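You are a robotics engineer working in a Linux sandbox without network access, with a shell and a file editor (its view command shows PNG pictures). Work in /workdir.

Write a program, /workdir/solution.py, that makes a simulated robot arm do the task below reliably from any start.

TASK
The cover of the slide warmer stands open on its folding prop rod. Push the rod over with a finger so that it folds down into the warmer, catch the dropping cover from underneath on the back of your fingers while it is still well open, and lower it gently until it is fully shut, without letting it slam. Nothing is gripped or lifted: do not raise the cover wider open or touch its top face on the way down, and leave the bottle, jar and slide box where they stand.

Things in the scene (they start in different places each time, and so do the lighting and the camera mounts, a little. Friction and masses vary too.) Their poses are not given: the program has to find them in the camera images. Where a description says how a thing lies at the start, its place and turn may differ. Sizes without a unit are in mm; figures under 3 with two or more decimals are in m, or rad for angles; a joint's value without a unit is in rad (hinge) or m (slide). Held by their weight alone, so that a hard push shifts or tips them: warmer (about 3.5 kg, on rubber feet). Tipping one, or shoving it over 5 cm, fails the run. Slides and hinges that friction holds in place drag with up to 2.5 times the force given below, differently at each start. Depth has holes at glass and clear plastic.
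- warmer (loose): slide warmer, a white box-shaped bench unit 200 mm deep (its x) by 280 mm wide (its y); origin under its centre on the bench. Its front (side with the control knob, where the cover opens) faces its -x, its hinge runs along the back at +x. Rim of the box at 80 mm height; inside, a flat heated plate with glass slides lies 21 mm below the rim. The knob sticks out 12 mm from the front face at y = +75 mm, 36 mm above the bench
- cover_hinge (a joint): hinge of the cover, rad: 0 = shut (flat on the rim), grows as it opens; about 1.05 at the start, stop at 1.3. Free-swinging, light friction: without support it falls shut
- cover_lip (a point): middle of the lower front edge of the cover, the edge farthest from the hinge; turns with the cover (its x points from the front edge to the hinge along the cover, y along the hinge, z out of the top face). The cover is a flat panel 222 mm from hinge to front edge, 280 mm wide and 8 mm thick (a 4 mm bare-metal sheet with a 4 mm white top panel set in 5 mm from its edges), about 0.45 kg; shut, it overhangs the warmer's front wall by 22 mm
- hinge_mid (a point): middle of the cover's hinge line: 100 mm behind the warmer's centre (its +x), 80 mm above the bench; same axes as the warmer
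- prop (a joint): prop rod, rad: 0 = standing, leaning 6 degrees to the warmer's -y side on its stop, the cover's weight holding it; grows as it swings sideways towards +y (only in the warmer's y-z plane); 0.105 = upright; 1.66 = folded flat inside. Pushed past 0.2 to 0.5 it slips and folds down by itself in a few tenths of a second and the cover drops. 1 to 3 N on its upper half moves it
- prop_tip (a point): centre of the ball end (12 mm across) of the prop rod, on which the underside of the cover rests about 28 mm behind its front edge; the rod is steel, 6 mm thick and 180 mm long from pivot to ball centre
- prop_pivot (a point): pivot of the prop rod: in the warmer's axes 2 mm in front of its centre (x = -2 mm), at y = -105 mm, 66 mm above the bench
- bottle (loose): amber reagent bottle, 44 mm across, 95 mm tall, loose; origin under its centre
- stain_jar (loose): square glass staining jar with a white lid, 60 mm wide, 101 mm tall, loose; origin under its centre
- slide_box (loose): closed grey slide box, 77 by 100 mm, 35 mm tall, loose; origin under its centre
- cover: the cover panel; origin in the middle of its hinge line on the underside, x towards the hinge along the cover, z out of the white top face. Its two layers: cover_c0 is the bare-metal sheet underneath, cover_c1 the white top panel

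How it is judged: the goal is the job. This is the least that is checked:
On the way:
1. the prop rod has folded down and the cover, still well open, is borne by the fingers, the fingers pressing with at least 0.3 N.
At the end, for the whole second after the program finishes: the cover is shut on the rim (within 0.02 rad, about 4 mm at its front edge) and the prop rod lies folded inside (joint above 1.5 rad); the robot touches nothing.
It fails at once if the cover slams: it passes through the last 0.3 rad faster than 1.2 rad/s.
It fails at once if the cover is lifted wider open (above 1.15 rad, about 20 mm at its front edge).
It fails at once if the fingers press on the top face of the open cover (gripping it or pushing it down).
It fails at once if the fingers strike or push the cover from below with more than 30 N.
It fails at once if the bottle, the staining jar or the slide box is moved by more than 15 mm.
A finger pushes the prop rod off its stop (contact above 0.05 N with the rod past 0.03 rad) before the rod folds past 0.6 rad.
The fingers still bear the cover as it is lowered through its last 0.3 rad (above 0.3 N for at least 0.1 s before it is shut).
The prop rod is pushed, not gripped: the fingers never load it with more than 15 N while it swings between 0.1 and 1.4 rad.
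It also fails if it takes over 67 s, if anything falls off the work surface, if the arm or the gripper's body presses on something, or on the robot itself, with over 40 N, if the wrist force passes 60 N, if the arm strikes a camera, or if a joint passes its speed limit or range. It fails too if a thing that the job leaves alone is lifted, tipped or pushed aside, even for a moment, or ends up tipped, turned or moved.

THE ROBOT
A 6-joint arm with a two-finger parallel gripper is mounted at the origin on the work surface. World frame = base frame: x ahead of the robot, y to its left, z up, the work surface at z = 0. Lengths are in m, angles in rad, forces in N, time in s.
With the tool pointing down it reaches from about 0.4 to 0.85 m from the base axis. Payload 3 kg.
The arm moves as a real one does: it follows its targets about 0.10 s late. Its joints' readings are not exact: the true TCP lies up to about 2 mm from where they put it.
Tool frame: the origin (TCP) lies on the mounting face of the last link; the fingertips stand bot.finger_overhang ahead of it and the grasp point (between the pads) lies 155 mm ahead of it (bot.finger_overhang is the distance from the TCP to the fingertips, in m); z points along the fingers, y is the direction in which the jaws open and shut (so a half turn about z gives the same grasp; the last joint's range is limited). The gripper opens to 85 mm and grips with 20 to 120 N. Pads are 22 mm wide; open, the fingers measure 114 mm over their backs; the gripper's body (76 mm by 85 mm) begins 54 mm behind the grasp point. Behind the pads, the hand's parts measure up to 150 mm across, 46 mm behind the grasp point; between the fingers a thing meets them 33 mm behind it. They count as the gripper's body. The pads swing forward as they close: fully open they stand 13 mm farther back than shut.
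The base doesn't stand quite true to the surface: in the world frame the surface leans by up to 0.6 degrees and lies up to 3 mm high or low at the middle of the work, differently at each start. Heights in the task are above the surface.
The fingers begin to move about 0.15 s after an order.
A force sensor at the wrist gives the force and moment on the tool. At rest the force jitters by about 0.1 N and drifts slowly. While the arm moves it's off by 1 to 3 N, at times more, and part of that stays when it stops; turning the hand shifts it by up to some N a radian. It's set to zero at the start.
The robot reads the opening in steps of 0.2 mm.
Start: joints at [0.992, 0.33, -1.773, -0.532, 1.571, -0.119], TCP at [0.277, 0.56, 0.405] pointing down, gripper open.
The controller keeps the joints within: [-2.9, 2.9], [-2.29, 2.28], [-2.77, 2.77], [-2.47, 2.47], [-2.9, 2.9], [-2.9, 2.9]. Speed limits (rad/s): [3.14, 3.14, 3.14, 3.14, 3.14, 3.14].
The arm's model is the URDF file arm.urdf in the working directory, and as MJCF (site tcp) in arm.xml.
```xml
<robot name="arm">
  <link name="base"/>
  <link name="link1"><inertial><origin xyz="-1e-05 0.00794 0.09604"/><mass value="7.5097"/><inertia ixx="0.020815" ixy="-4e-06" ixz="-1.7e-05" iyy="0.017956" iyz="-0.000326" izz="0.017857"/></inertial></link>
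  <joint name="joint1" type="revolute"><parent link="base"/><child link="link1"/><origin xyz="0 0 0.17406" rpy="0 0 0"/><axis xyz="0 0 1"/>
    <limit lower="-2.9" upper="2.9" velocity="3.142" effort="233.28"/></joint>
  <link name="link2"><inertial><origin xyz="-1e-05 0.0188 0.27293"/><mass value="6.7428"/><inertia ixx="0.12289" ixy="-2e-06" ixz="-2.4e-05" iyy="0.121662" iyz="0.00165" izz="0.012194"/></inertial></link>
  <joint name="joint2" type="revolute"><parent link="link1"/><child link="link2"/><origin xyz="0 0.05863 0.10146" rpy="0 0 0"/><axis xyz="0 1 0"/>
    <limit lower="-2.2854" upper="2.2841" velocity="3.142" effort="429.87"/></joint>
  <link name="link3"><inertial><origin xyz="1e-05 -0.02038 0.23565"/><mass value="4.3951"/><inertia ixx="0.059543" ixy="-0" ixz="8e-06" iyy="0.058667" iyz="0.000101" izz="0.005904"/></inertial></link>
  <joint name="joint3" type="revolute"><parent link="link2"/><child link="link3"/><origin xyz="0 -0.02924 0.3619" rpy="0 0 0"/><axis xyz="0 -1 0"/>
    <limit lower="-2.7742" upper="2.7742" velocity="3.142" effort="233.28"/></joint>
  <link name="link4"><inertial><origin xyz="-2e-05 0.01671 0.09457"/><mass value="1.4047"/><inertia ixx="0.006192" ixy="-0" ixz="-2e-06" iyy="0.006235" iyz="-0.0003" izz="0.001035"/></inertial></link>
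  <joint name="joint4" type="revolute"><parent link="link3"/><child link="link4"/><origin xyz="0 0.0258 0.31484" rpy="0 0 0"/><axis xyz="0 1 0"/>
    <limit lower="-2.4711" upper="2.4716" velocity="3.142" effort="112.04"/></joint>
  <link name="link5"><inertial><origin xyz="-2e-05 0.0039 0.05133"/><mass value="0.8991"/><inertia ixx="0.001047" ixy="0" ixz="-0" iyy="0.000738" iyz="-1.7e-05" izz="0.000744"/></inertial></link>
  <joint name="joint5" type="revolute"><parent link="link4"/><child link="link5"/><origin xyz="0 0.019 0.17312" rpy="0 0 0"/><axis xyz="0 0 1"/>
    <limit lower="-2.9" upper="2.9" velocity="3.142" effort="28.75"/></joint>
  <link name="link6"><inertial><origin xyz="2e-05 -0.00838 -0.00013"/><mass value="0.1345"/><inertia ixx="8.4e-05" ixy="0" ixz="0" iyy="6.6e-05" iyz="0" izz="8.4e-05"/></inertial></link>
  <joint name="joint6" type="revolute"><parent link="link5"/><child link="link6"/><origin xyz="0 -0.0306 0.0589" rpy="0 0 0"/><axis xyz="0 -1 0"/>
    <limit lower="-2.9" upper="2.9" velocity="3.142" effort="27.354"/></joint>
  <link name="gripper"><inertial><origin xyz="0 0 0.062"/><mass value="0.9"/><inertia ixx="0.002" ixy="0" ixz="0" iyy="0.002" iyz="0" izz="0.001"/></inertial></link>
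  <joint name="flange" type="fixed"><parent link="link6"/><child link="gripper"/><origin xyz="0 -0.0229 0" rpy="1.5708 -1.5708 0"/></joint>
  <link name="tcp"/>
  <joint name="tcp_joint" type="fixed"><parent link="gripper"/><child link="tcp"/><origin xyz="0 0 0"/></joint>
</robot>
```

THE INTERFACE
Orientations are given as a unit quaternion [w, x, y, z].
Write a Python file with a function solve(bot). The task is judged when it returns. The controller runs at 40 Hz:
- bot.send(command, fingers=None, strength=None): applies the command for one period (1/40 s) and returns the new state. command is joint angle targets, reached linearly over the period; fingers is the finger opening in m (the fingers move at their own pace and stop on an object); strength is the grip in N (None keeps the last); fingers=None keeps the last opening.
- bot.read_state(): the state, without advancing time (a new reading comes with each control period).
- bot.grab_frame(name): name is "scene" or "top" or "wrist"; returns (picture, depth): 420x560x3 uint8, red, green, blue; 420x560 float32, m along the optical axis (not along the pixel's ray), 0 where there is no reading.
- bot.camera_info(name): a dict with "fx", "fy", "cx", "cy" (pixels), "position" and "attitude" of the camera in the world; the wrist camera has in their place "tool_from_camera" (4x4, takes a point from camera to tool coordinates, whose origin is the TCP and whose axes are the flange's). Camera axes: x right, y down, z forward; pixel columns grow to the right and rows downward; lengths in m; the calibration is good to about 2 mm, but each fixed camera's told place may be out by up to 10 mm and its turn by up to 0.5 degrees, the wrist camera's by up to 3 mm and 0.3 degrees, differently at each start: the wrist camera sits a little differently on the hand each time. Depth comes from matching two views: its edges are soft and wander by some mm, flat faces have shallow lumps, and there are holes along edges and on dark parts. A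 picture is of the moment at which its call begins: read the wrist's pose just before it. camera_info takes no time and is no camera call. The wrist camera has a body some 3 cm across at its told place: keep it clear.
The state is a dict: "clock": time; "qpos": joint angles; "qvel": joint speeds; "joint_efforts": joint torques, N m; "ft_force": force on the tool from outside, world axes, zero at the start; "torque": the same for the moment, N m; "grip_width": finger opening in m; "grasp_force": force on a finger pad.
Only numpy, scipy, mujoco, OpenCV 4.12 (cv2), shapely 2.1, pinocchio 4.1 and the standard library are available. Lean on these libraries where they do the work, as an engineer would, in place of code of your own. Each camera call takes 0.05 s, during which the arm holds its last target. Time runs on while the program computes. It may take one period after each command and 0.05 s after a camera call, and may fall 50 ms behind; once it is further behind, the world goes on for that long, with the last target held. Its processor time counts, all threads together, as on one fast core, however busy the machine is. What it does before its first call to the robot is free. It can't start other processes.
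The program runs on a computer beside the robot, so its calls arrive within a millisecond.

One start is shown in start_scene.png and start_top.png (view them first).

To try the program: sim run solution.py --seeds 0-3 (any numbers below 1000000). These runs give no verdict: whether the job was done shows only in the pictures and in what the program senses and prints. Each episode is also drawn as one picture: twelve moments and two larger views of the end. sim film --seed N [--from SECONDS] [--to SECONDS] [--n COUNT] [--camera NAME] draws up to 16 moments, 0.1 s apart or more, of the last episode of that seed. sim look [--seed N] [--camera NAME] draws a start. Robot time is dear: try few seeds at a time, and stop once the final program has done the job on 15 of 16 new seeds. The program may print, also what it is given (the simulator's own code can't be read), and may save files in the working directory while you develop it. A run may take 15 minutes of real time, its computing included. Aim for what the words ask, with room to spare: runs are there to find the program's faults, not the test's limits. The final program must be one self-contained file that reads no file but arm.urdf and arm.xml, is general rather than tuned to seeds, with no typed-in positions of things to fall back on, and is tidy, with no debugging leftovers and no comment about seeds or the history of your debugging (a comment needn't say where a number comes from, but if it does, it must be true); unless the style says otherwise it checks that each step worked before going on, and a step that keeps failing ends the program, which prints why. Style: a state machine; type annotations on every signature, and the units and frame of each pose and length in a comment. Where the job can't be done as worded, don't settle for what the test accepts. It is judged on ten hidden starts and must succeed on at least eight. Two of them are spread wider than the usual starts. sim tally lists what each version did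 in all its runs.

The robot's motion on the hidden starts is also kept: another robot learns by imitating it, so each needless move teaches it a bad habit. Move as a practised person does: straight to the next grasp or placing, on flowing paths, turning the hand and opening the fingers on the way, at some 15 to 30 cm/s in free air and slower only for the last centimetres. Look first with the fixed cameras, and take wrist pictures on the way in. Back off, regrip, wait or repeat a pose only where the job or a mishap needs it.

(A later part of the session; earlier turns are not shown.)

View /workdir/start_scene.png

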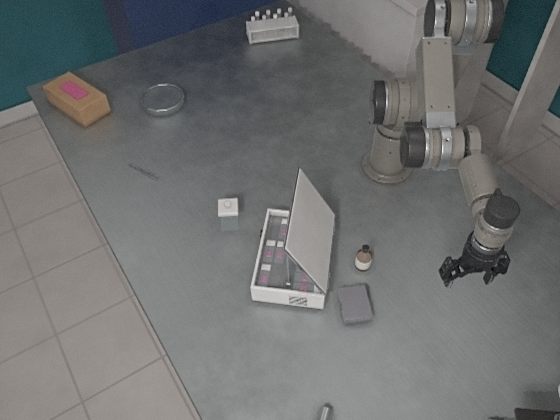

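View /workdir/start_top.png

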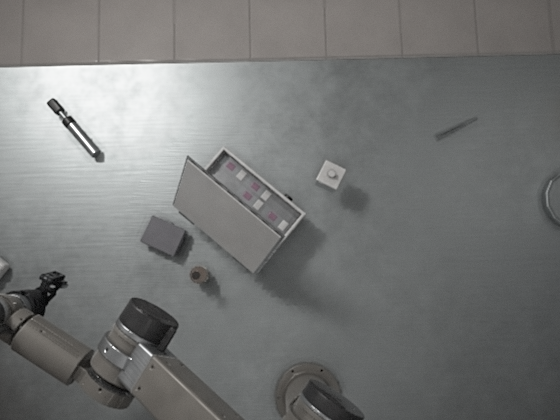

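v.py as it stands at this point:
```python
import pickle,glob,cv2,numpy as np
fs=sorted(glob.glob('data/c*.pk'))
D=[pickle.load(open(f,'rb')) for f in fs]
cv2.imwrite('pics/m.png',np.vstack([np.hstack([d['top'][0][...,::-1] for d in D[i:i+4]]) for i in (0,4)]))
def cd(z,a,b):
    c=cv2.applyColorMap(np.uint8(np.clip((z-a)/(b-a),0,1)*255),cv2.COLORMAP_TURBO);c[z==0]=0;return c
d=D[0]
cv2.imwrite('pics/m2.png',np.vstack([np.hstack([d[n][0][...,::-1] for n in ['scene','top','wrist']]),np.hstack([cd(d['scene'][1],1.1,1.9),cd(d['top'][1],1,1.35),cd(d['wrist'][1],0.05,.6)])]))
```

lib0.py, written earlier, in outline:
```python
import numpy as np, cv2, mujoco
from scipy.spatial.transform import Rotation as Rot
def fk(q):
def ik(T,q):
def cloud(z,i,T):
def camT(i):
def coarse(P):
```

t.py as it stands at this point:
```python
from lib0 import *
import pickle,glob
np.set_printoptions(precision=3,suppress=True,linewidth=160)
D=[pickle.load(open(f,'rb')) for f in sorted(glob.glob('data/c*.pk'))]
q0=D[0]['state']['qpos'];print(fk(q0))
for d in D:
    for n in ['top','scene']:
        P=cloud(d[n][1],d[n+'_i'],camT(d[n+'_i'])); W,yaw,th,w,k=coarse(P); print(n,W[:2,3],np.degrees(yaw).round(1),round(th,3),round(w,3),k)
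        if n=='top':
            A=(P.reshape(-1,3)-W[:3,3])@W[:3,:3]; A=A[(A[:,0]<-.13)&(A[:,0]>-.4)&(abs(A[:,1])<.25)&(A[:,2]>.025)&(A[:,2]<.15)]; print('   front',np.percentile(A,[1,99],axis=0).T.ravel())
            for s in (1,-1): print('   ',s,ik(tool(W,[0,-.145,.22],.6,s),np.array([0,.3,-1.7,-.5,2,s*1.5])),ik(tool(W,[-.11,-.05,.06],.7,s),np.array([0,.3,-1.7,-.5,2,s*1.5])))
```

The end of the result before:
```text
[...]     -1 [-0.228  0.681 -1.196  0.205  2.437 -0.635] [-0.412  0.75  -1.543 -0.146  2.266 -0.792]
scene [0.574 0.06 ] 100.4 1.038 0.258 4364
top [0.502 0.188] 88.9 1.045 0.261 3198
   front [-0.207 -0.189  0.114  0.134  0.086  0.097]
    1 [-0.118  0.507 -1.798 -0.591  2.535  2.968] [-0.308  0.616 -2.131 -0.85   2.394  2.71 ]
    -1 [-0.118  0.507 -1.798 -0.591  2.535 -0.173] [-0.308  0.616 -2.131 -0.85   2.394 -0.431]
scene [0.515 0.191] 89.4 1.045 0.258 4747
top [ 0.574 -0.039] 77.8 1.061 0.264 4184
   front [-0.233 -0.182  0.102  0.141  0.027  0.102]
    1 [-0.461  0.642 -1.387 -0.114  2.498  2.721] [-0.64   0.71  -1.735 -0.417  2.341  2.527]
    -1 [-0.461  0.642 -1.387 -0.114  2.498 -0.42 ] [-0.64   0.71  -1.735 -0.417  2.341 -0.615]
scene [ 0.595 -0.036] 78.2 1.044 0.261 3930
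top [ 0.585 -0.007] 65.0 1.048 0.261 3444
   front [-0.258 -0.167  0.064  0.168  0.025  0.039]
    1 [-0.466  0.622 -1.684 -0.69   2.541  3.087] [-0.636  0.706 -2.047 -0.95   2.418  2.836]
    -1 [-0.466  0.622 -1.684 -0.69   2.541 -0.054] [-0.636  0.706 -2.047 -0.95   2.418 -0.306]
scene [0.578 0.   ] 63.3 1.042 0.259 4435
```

```bash
cd /workdir; cat lib0.py > e1.py; cat >> e1.py <<'E'
import pickle,time
from scipy.spatial.transform import Slerp
def solve(bot):
    s=bot.read_state(); q=s['qpos'].copy(); d={'shots':[]}
    for n in ['top','scene']: d[n]=bot.grab_frame(n); d[n+'_i']=bot.camera_info(n)
    W,*_=coarse(cloud(d['top'][1],d['top_i'],camT(d['top_i']))); d['W']=W; d['wi']=bot.camera_info('wrist')
    def go(T,t):
        nonlocal q
        A=fk(q); S=Slerp([0,1],Rot.from_matrix([A[:3,:3],T[:3,:3]])); n=int(t*40)
        for k in range(1,n+1):
            u=k/n;u=u*u*(3-2*u); C=np.eye(4); C[:3,:3]=S(u).as_matrix(); C[:3,3]=A[:3,3]*(1-u)+T[:3,3]*u; q=ik(C,q); bot.send(q,0.)
    def shot():
        for k in range(10): s=bot.send(q)
        d['shots'].append((s,bot.grab_frame('wrist')))
    A=fk(q);A[2,3]+=.12;go(A,.8)
    go(tool(W,[-.1,-.15,.36],.6,-1),3); shot()
    go(tool(W,[-.1,-.15,.28],.55,-1),1); shot()
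    go(tool(W,[-.07,-.15,.25],.45,-1),1); shot()
    go(tool(W,[-.15,-.06,.16],.65,-1),1.5); shot()
    pickle.dump(d,open(f'data/e{time.time_ns()}.pk','wb'))
E
sim run e1.py --seeds 0; sim run e1.py --seeds 7; cat > v.py <<'E'
import pickle,glob,cv2,numpy as np
def cd(z,a,b):
    c=cv2.applyColorMap(np.uint8(np.clip((z-a)/(b-a),0,1)*255),cv2.COLORMAP_TURBO);c[z==0]=0;return c
d=pickle.load(open(sorted(glob.glob('data/e*.pk'))[0],'rb'))
r=lambda x:np.rot90(x,1)
cv2.imwrite('pics/m.png',np.vstack([np.hstack([r(f[0][...,::-1]) for s,f in d['shots']]),np.hstack([r(cd(f[1],.05,.5)) for s,f in d['shots']])]))
print([s['ft_force'] for s,f in d['shots']])
E
python3 v.py; ls pics
```

View /workdir/pics/m.png

```text
seed 0: ran (10.17 s, 0.27 s of it while the program computed)
  peaks (forces smoothed over 0.04 s; joint_speed as a share of its limit): {'wrist_N': 1.56, 'joint_speed': 0.34}
seed 0 drawn, picture: /workdir/pics/film_9_0.png
1 run
seed 7: ran (9.97 s, 0.07 s of it while the program computed)
  peaks (forces smoothed over 0.04 s; joint_speed as a share of its limit): {'wrist_N': 1.62, 'joint_speed': 0.33}
seed 7 drawn, picture: /workdir/pics/film_10_7.png
1 run
[array([ 0.9223352 , -1.06225482,  0.32482701]), array([ 0.76347262, -0.96192659,  0.30763026]), array([ 0.90422094, -0.7640634 ,  0.38602127]), array([ 0.94202992, -1.02436742,  0.09883268])]
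film_10_7.png
film_9_0.png
look_1.png
look_2.png
look_3.png
look_4.png
look_5.png
look_6.png
m.png
m2.png
```

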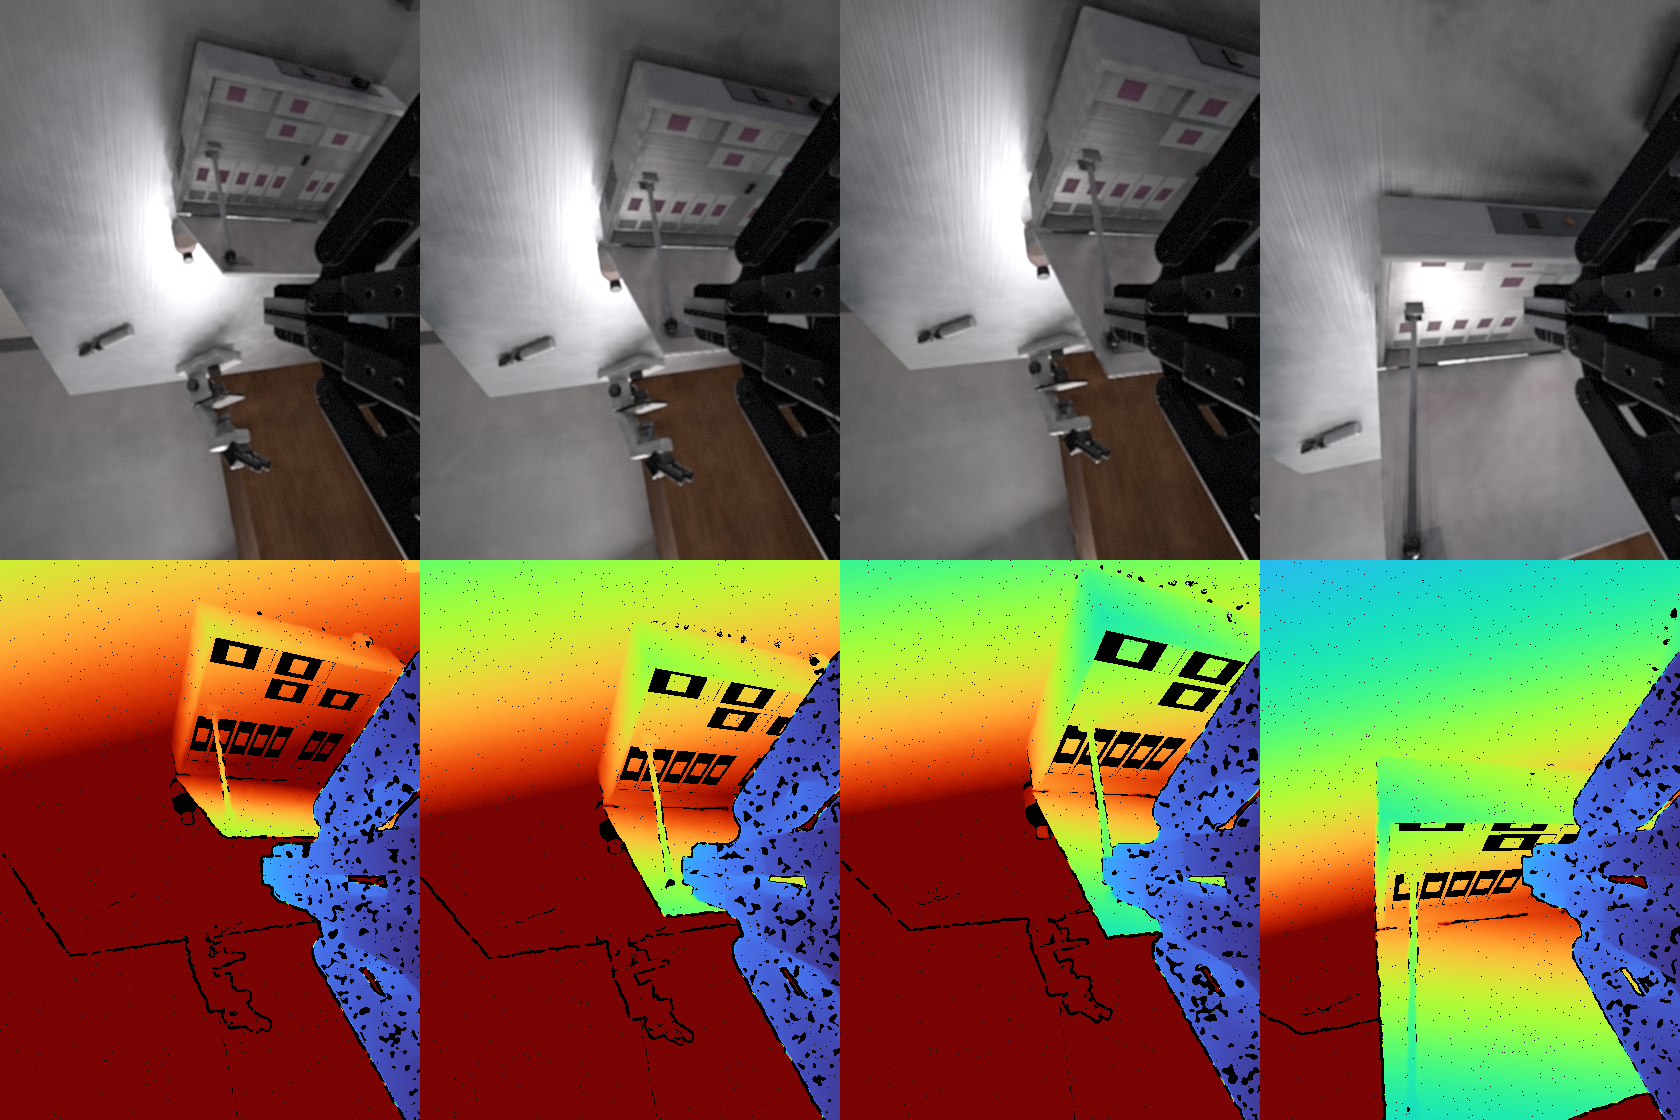

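```bash
cd /workdir; cat > t.py <<'E'
from lib0 import *
import pickle,glob,time
from scipy.optimize import least_squares
np.set_printoptions(precision=4,suppress=True,linewidth=160)
def box(p,c,h):
    q=np.abs(p-c)-h; return np.linalg.norm(np.maximum(q,0),axis=1)+np.minimum(q.max(1),0)
def plot(ps,s=2500):
    out=[]
    for p,(a,b),lo in ps:
        im=np.full((800,800,3),255,'u1')
        for g in np.arange(-.3,.3,.02):
            cv2.line(im,(int((g-lo[0])*s),0),(int((g-lo[0])*s),800),(220,220,220)); cv2.line(im,(0,800-int((g-lo[1])*s)),(800,800-int((g-lo[1])*s)),(220,220,220))
        u=((p[:,a]-lo[0])*s).astype(int);v=799-((p[:,b]-lo[1])*s).astype(int);m=(u>=0)&(u<800)&(v>=0)&(v<800);im[v[m],u[m]]=0;out.append(im)
    return np.hstack(out)
rows=[]
for f in sorted(glob.glob('data/e*.pk')):
    d=pickle.load(open(f,'rb')); W=d['W']
    for k,(s,(c,z)) in enumerate(d['shots']):
        T=fk(s['qpos']); P=cloud(z,d['wi'],T@d['wi']['tool_from_camera']).reshape(-1,3); P=P[~np.isnan(P[:,0])]
        A=(P-W[:3,3])@W[:3,:3]; G=(P-T[:3,3])@T[:3,:3]
        A=A[G[:,2]>.18]
        fr=A[(abs(A[:,0]+.1)<.025)&(abs(A[:,2]-.04)<.02)&(abs(A[:,1]+.04)<.07)]
        sd=A[(abs(A[:,1]+.14)<.025)&(abs(A[:,2]-.04)<.02)&(abs(A[:,0])<.07)]
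        cv=A[(abs((A[:,0]-.1)*.867+(A[:,2]-.08)*.4976)<.02)&(A[:,2]>.11)&(A[:,2]<.22)&(abs(A[:,1])<.1)]
        rd=A[(abs(A[:,0])<.025)&(abs(A[:,2]-.15)<.03)&(abs(A[:,1]+.115)<.03)]
        be=A[(abs(A[:,2])<.015)&(np.hypot(A[:,0],A[:,1])<.35)&((A[:,0]<-.13)|(A[:,1]<-.17))]
        fit=lambda X,y:np.linalg.lstsq(np.c_[np.ones(len(y)),X],y,rcond=None)[0]
        print(k,'front',fit(fr[:,1:]-[0,.04],fr[:,0]),'side',fit(sd[:,[0,2]]-[0,.04],sd[:,1]) if len(sd) else 0,'cov',fit(cv[:,1:]-[0,.18],cv[:,0]),'rod',np.median(rd,0),'bench',fit(be[:,:2],be[:,2]))
        if k==1: rows.append(plot([(A[abs(A[:,1]+.06)<.07],(0,2),(-.16,-.02)),(A[(abs(A[:,0])<.05)],(1,2),(-.2,-.02))]))
cv2.imwrite('pics/m.png',np.vstack(rows))
cv2.imwrite('pics/m2.png',plot([(G[G[:,2]<.19],(1,2),(-.08,.04)),(G[G[:,2]<.19],(0,2),(-.08,.04))],5000))
E
python3 t.py
```

View /workdir/pics/m.png

View /workdir/pics/m2.png

View /workdir/pics/film_10_7.png

```text
0 front [-0.107  -0.032   0.0103] side [-0.1337  0.0109  0.001 ] cov [ 0.0373 -0.0172 -0.5904] rod [-0.0084 -0.1074  0.153 ] bench [ 0.0032  0.0095 -0.0035]
1 front [-0.1073 -0.0309  0.0052] side [-0.1339  0.0132  0.002 ] cov [ 0.0365 -0.0174 -0.6036] rod [-0.0085 -0.1063  0.1477] bench [ 0.0028  0.0096 -0.0037]
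2 front [-0.1072 -0.0291  0.0092] side [-0.134   0.0074  0.0117] cov [ 0.0353 -0.0213 -0.6129] rod [-0.0091 -0.107   0.1511] bench [ 0.0025  0.0095 -0.0043]
3 front [-0.1072 -0.0307  0.0049] side [-0.1327  0.0082  0.0067] cov [ 0.0372 -0.0176 -0.5922] rod [-0.0088 -0.1055  0.1525] bench [ 0.0035  0.0097 -0.0021]
0 front [-0.1004 -0.0159  0.013 ] side [-0.1432 -0.0113  0.1384] cov [ 0.044  -0.0015 -0.5872] rod [-0.0033 -0.1167  0.1498] bench [ 0.0018  0.0063 -0.0055]
1 front [-0.1002 -0.0144  0.0211] side [-0.1429 -0.0131  0.1572] cov [ 0.0438  0.0044 -0.5919] rod [-0.0028 -0.1164  0.1522] bench [ 0.0015  0.0065 -0.0065]
2 front [-0.1001 -0.0149  0.0308] side [-0.144  -0.01    0.0422] cov [ 0.0429 -0.004  -0.6017] rod [-0.0034 -0.1168  0.1529] bench [ 0.0015  0.0067 -0.0067]
3 front [-0.0991 -0.0159  0.0139] side [-0.1424 -0.0034  0.0098] cov [ 0.0452 -0.0036 -0.5907] rod [-0.0025 -0.1151  0.1563] bench [ 0.0025  0.0079 -0.0024]
```

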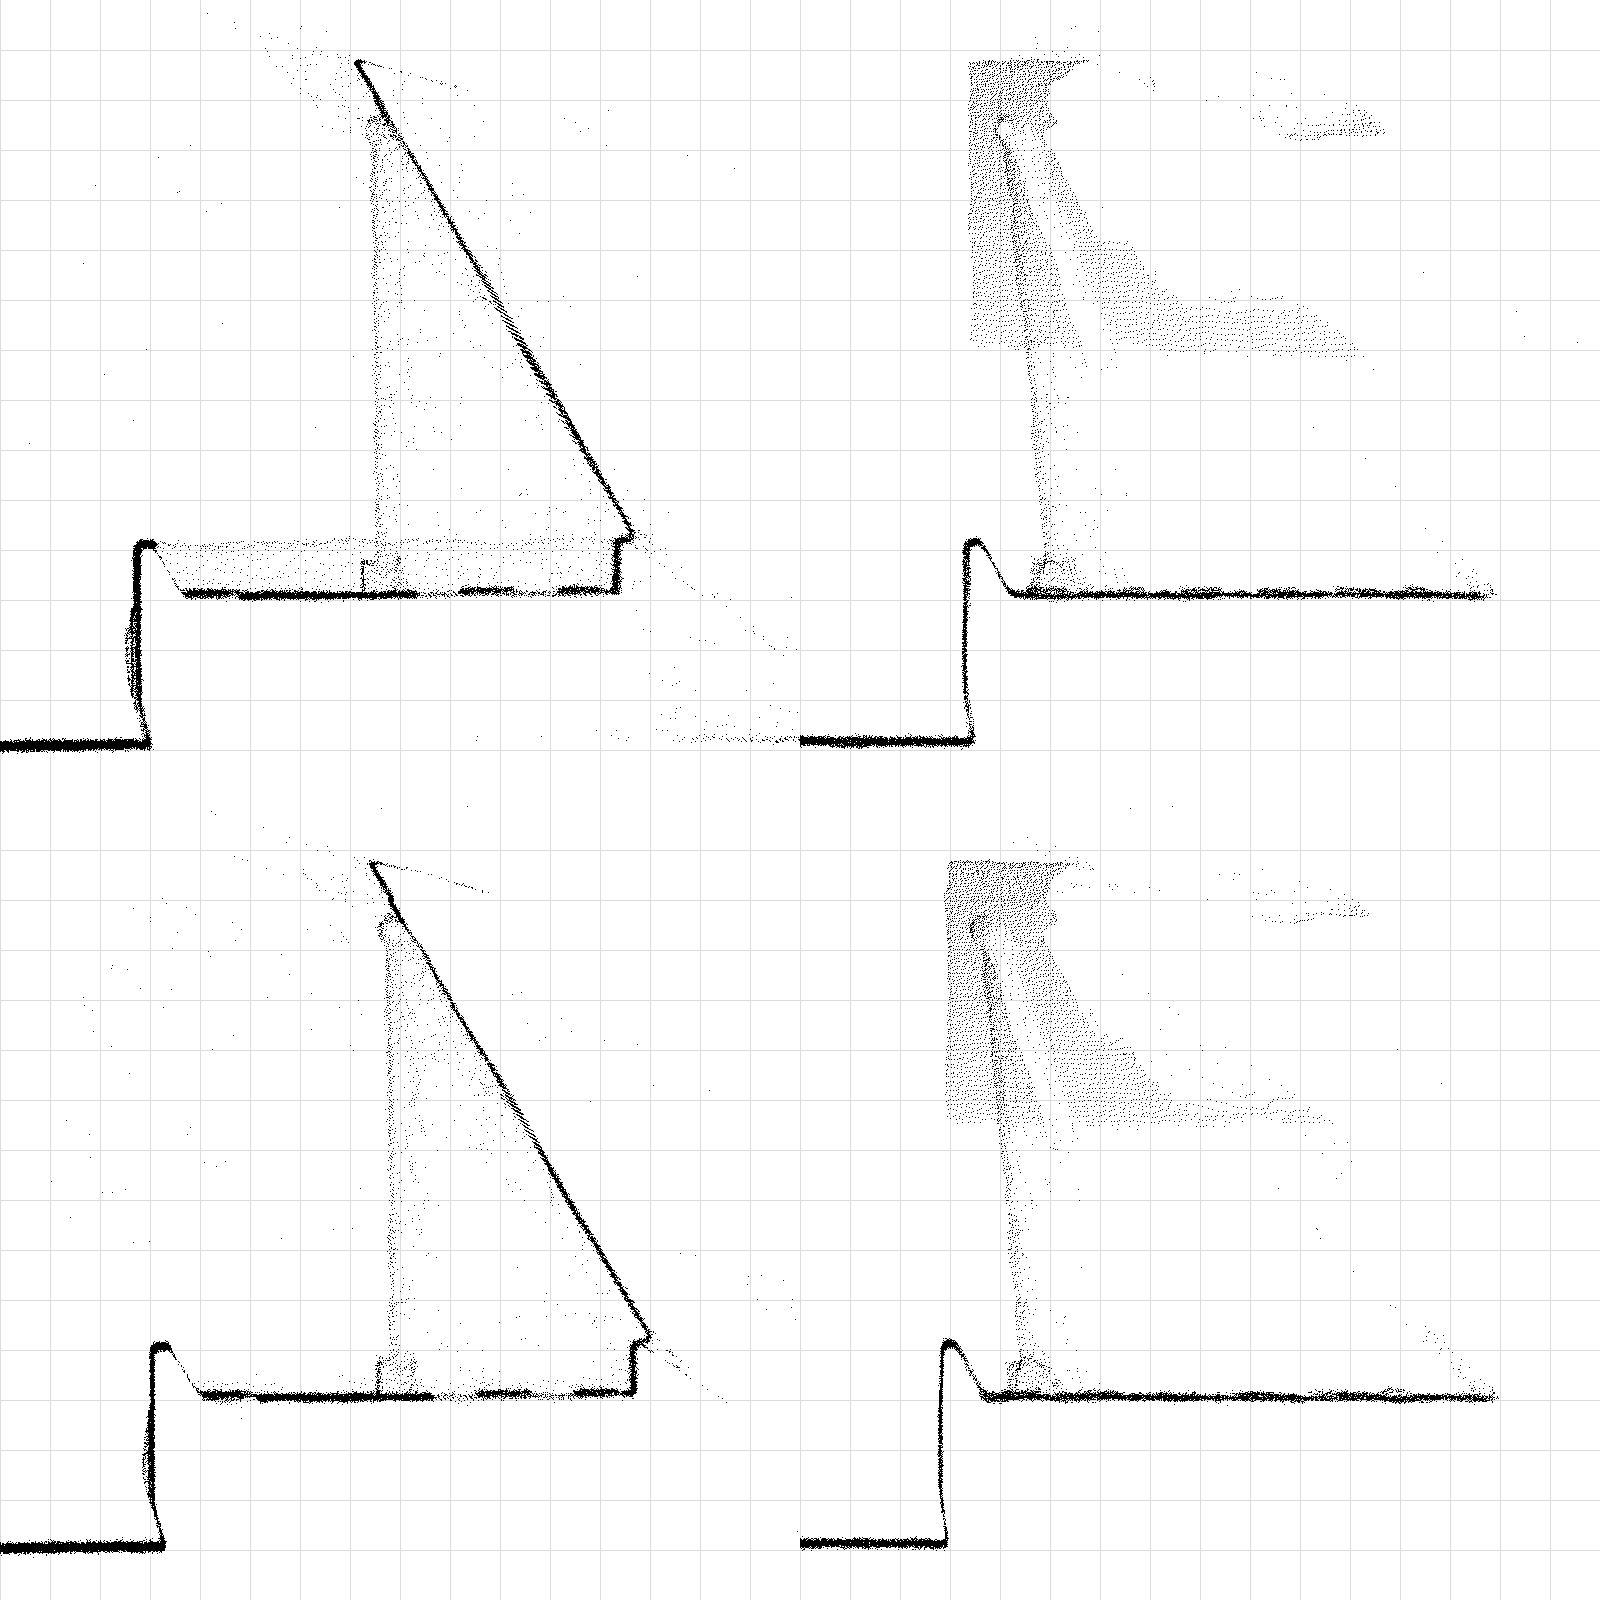

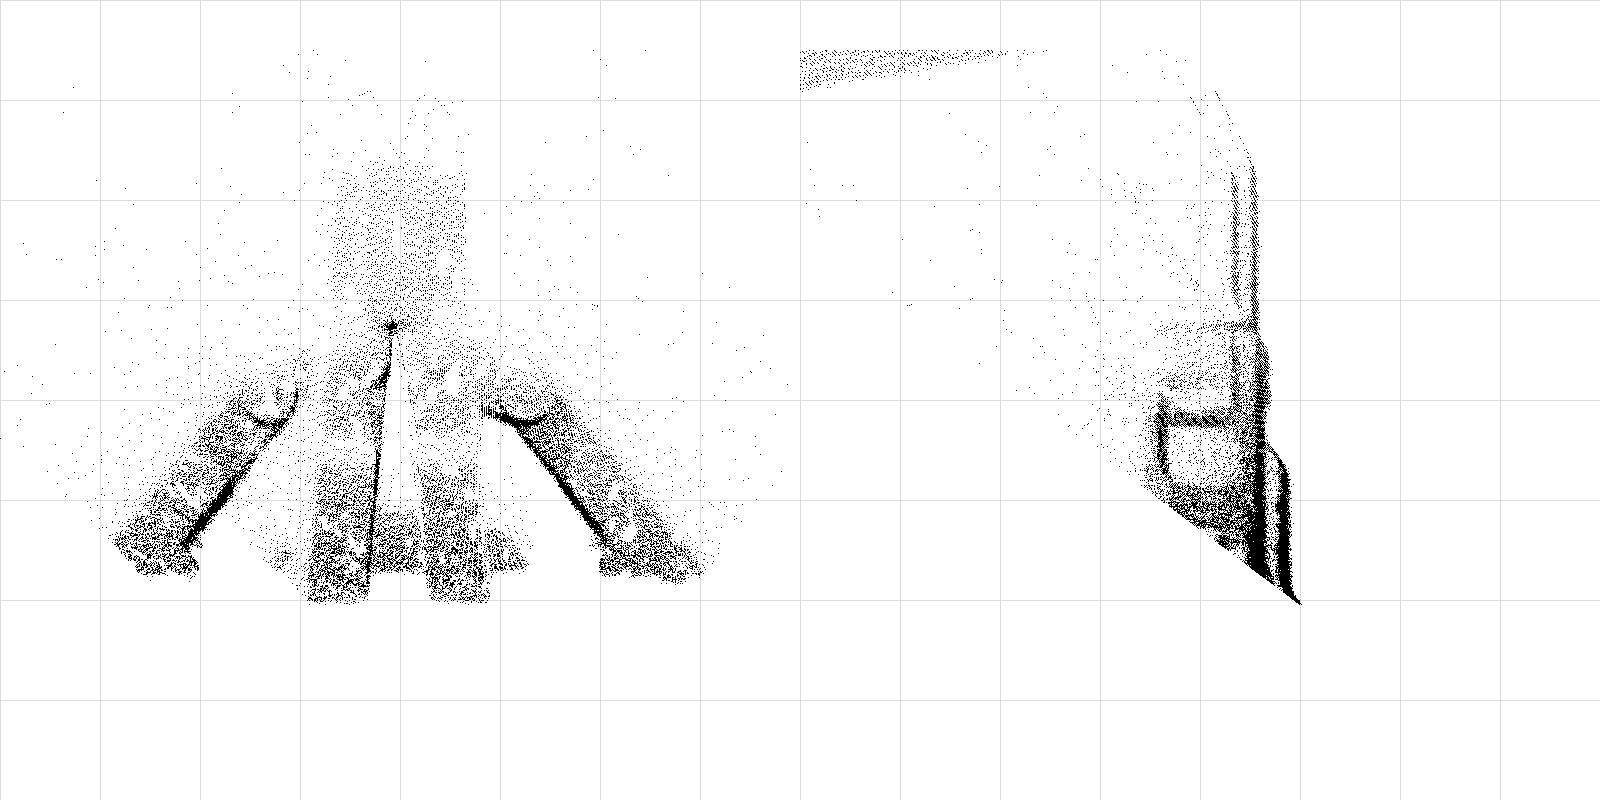

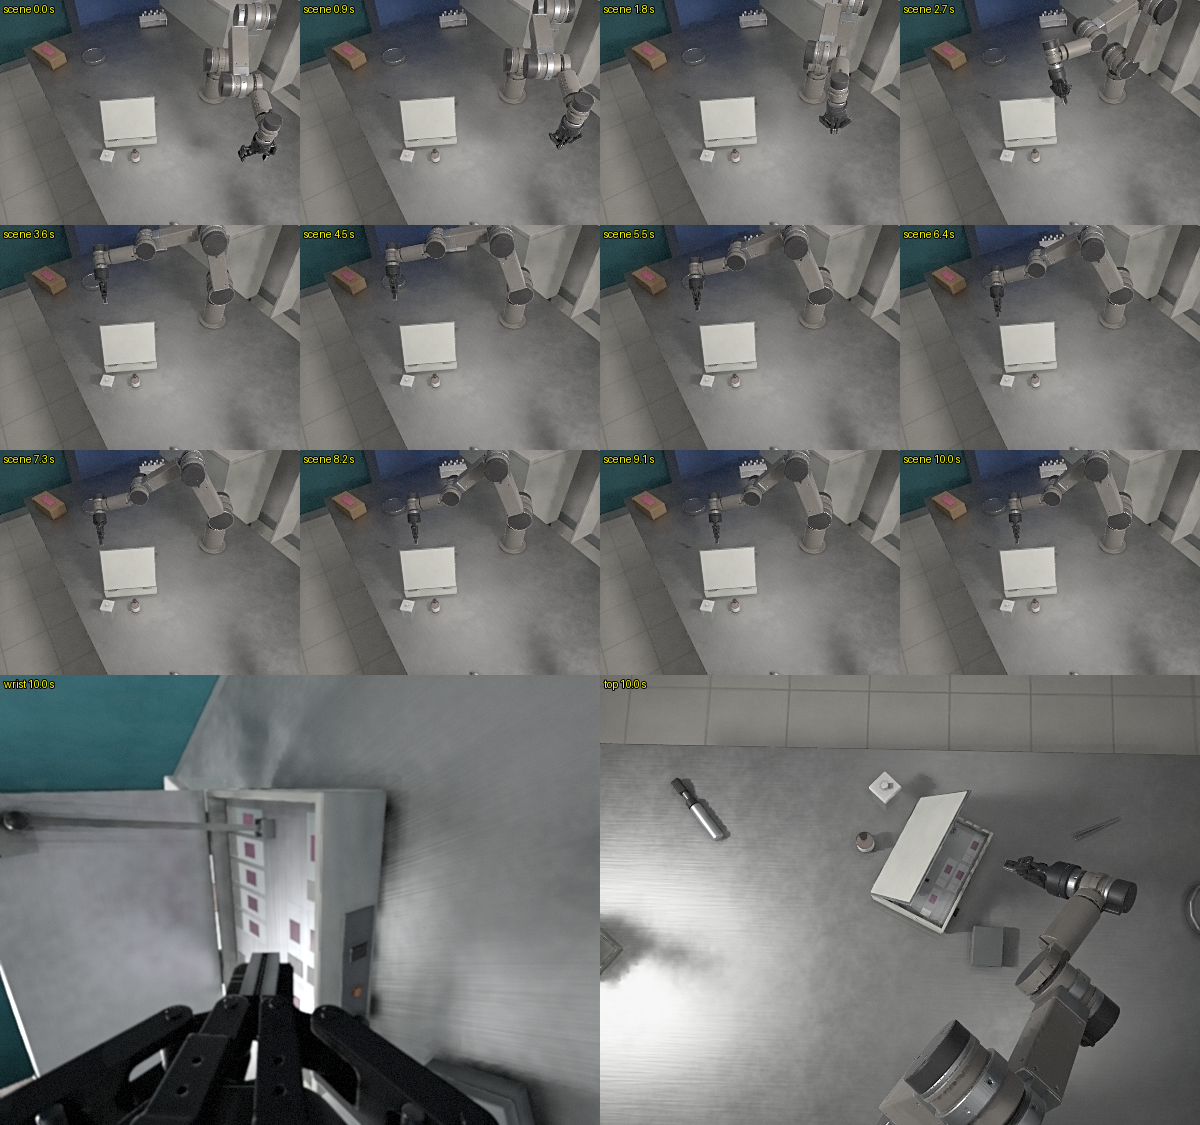

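```bash
cd /workdir; rm pics/look_*; for s in $(seq 8 47); do sim look --seed $s --camera top | awk '{print $2}'; done > looks.txt; python3 -c "
import cv2,numpy as np
im=[cv2.imread(f.strip())[80:330,140:420].copy() for f in open('looks.txt')]
for k,i in enumerate(im): cv2.putText(i,str(k+8),(5,20),0,.7,(0,255,255),2)
cv2.imwrite('pics/m.png',np.vstack([np.hstack(im[i:i+8]) for i in range(0,40,8)]))"
cat > t2.py <<'E'
exec(open('t.py').read().split('rows=[]')[0])
D=[pickle.load(open(f,'rb')) for f in sorted(glob.glob('data/c*.pk'))]
d=D[4];P=np.vstack([cloud(d[n][1],d[n+'_i'],camT(d[n+'_i'])).reshape(-1,3) for n in ['top','scene']]);P=P[P[:,2]>.2]
fk(d['state']['qpos']);A=(P-Dd.xpos[4])@Dd.xmat[4].reshape(3,3);print((Dd.xpos-Dd.xpos[4])@Dd.xmat[4].reshape(3,3))
cv2.imwrite('pics/m2.png',plot([(A,(2,1),(-.2,-.26)),(A,(2,0),(-.2,-.26))],1500))
E
python3 t2.py
```

View /workdir/pics/m.png

View /workdir/pics/m2.png

```text
[[ 0.4584 -0.0552 -0.388 ]
 [ 0.2843 -0.0552 -0.3883]
 [ 0.1829  0.0034 -0.3884]
 [-0.1596 -0.0258 -0.2714]
 [ 0.      0.      0.    ]
 [-0.      0.019   0.1731]
 [ 0.0306  0.019   0.232 ]
 [ 0.0535  0.019   0.232 ]]
```

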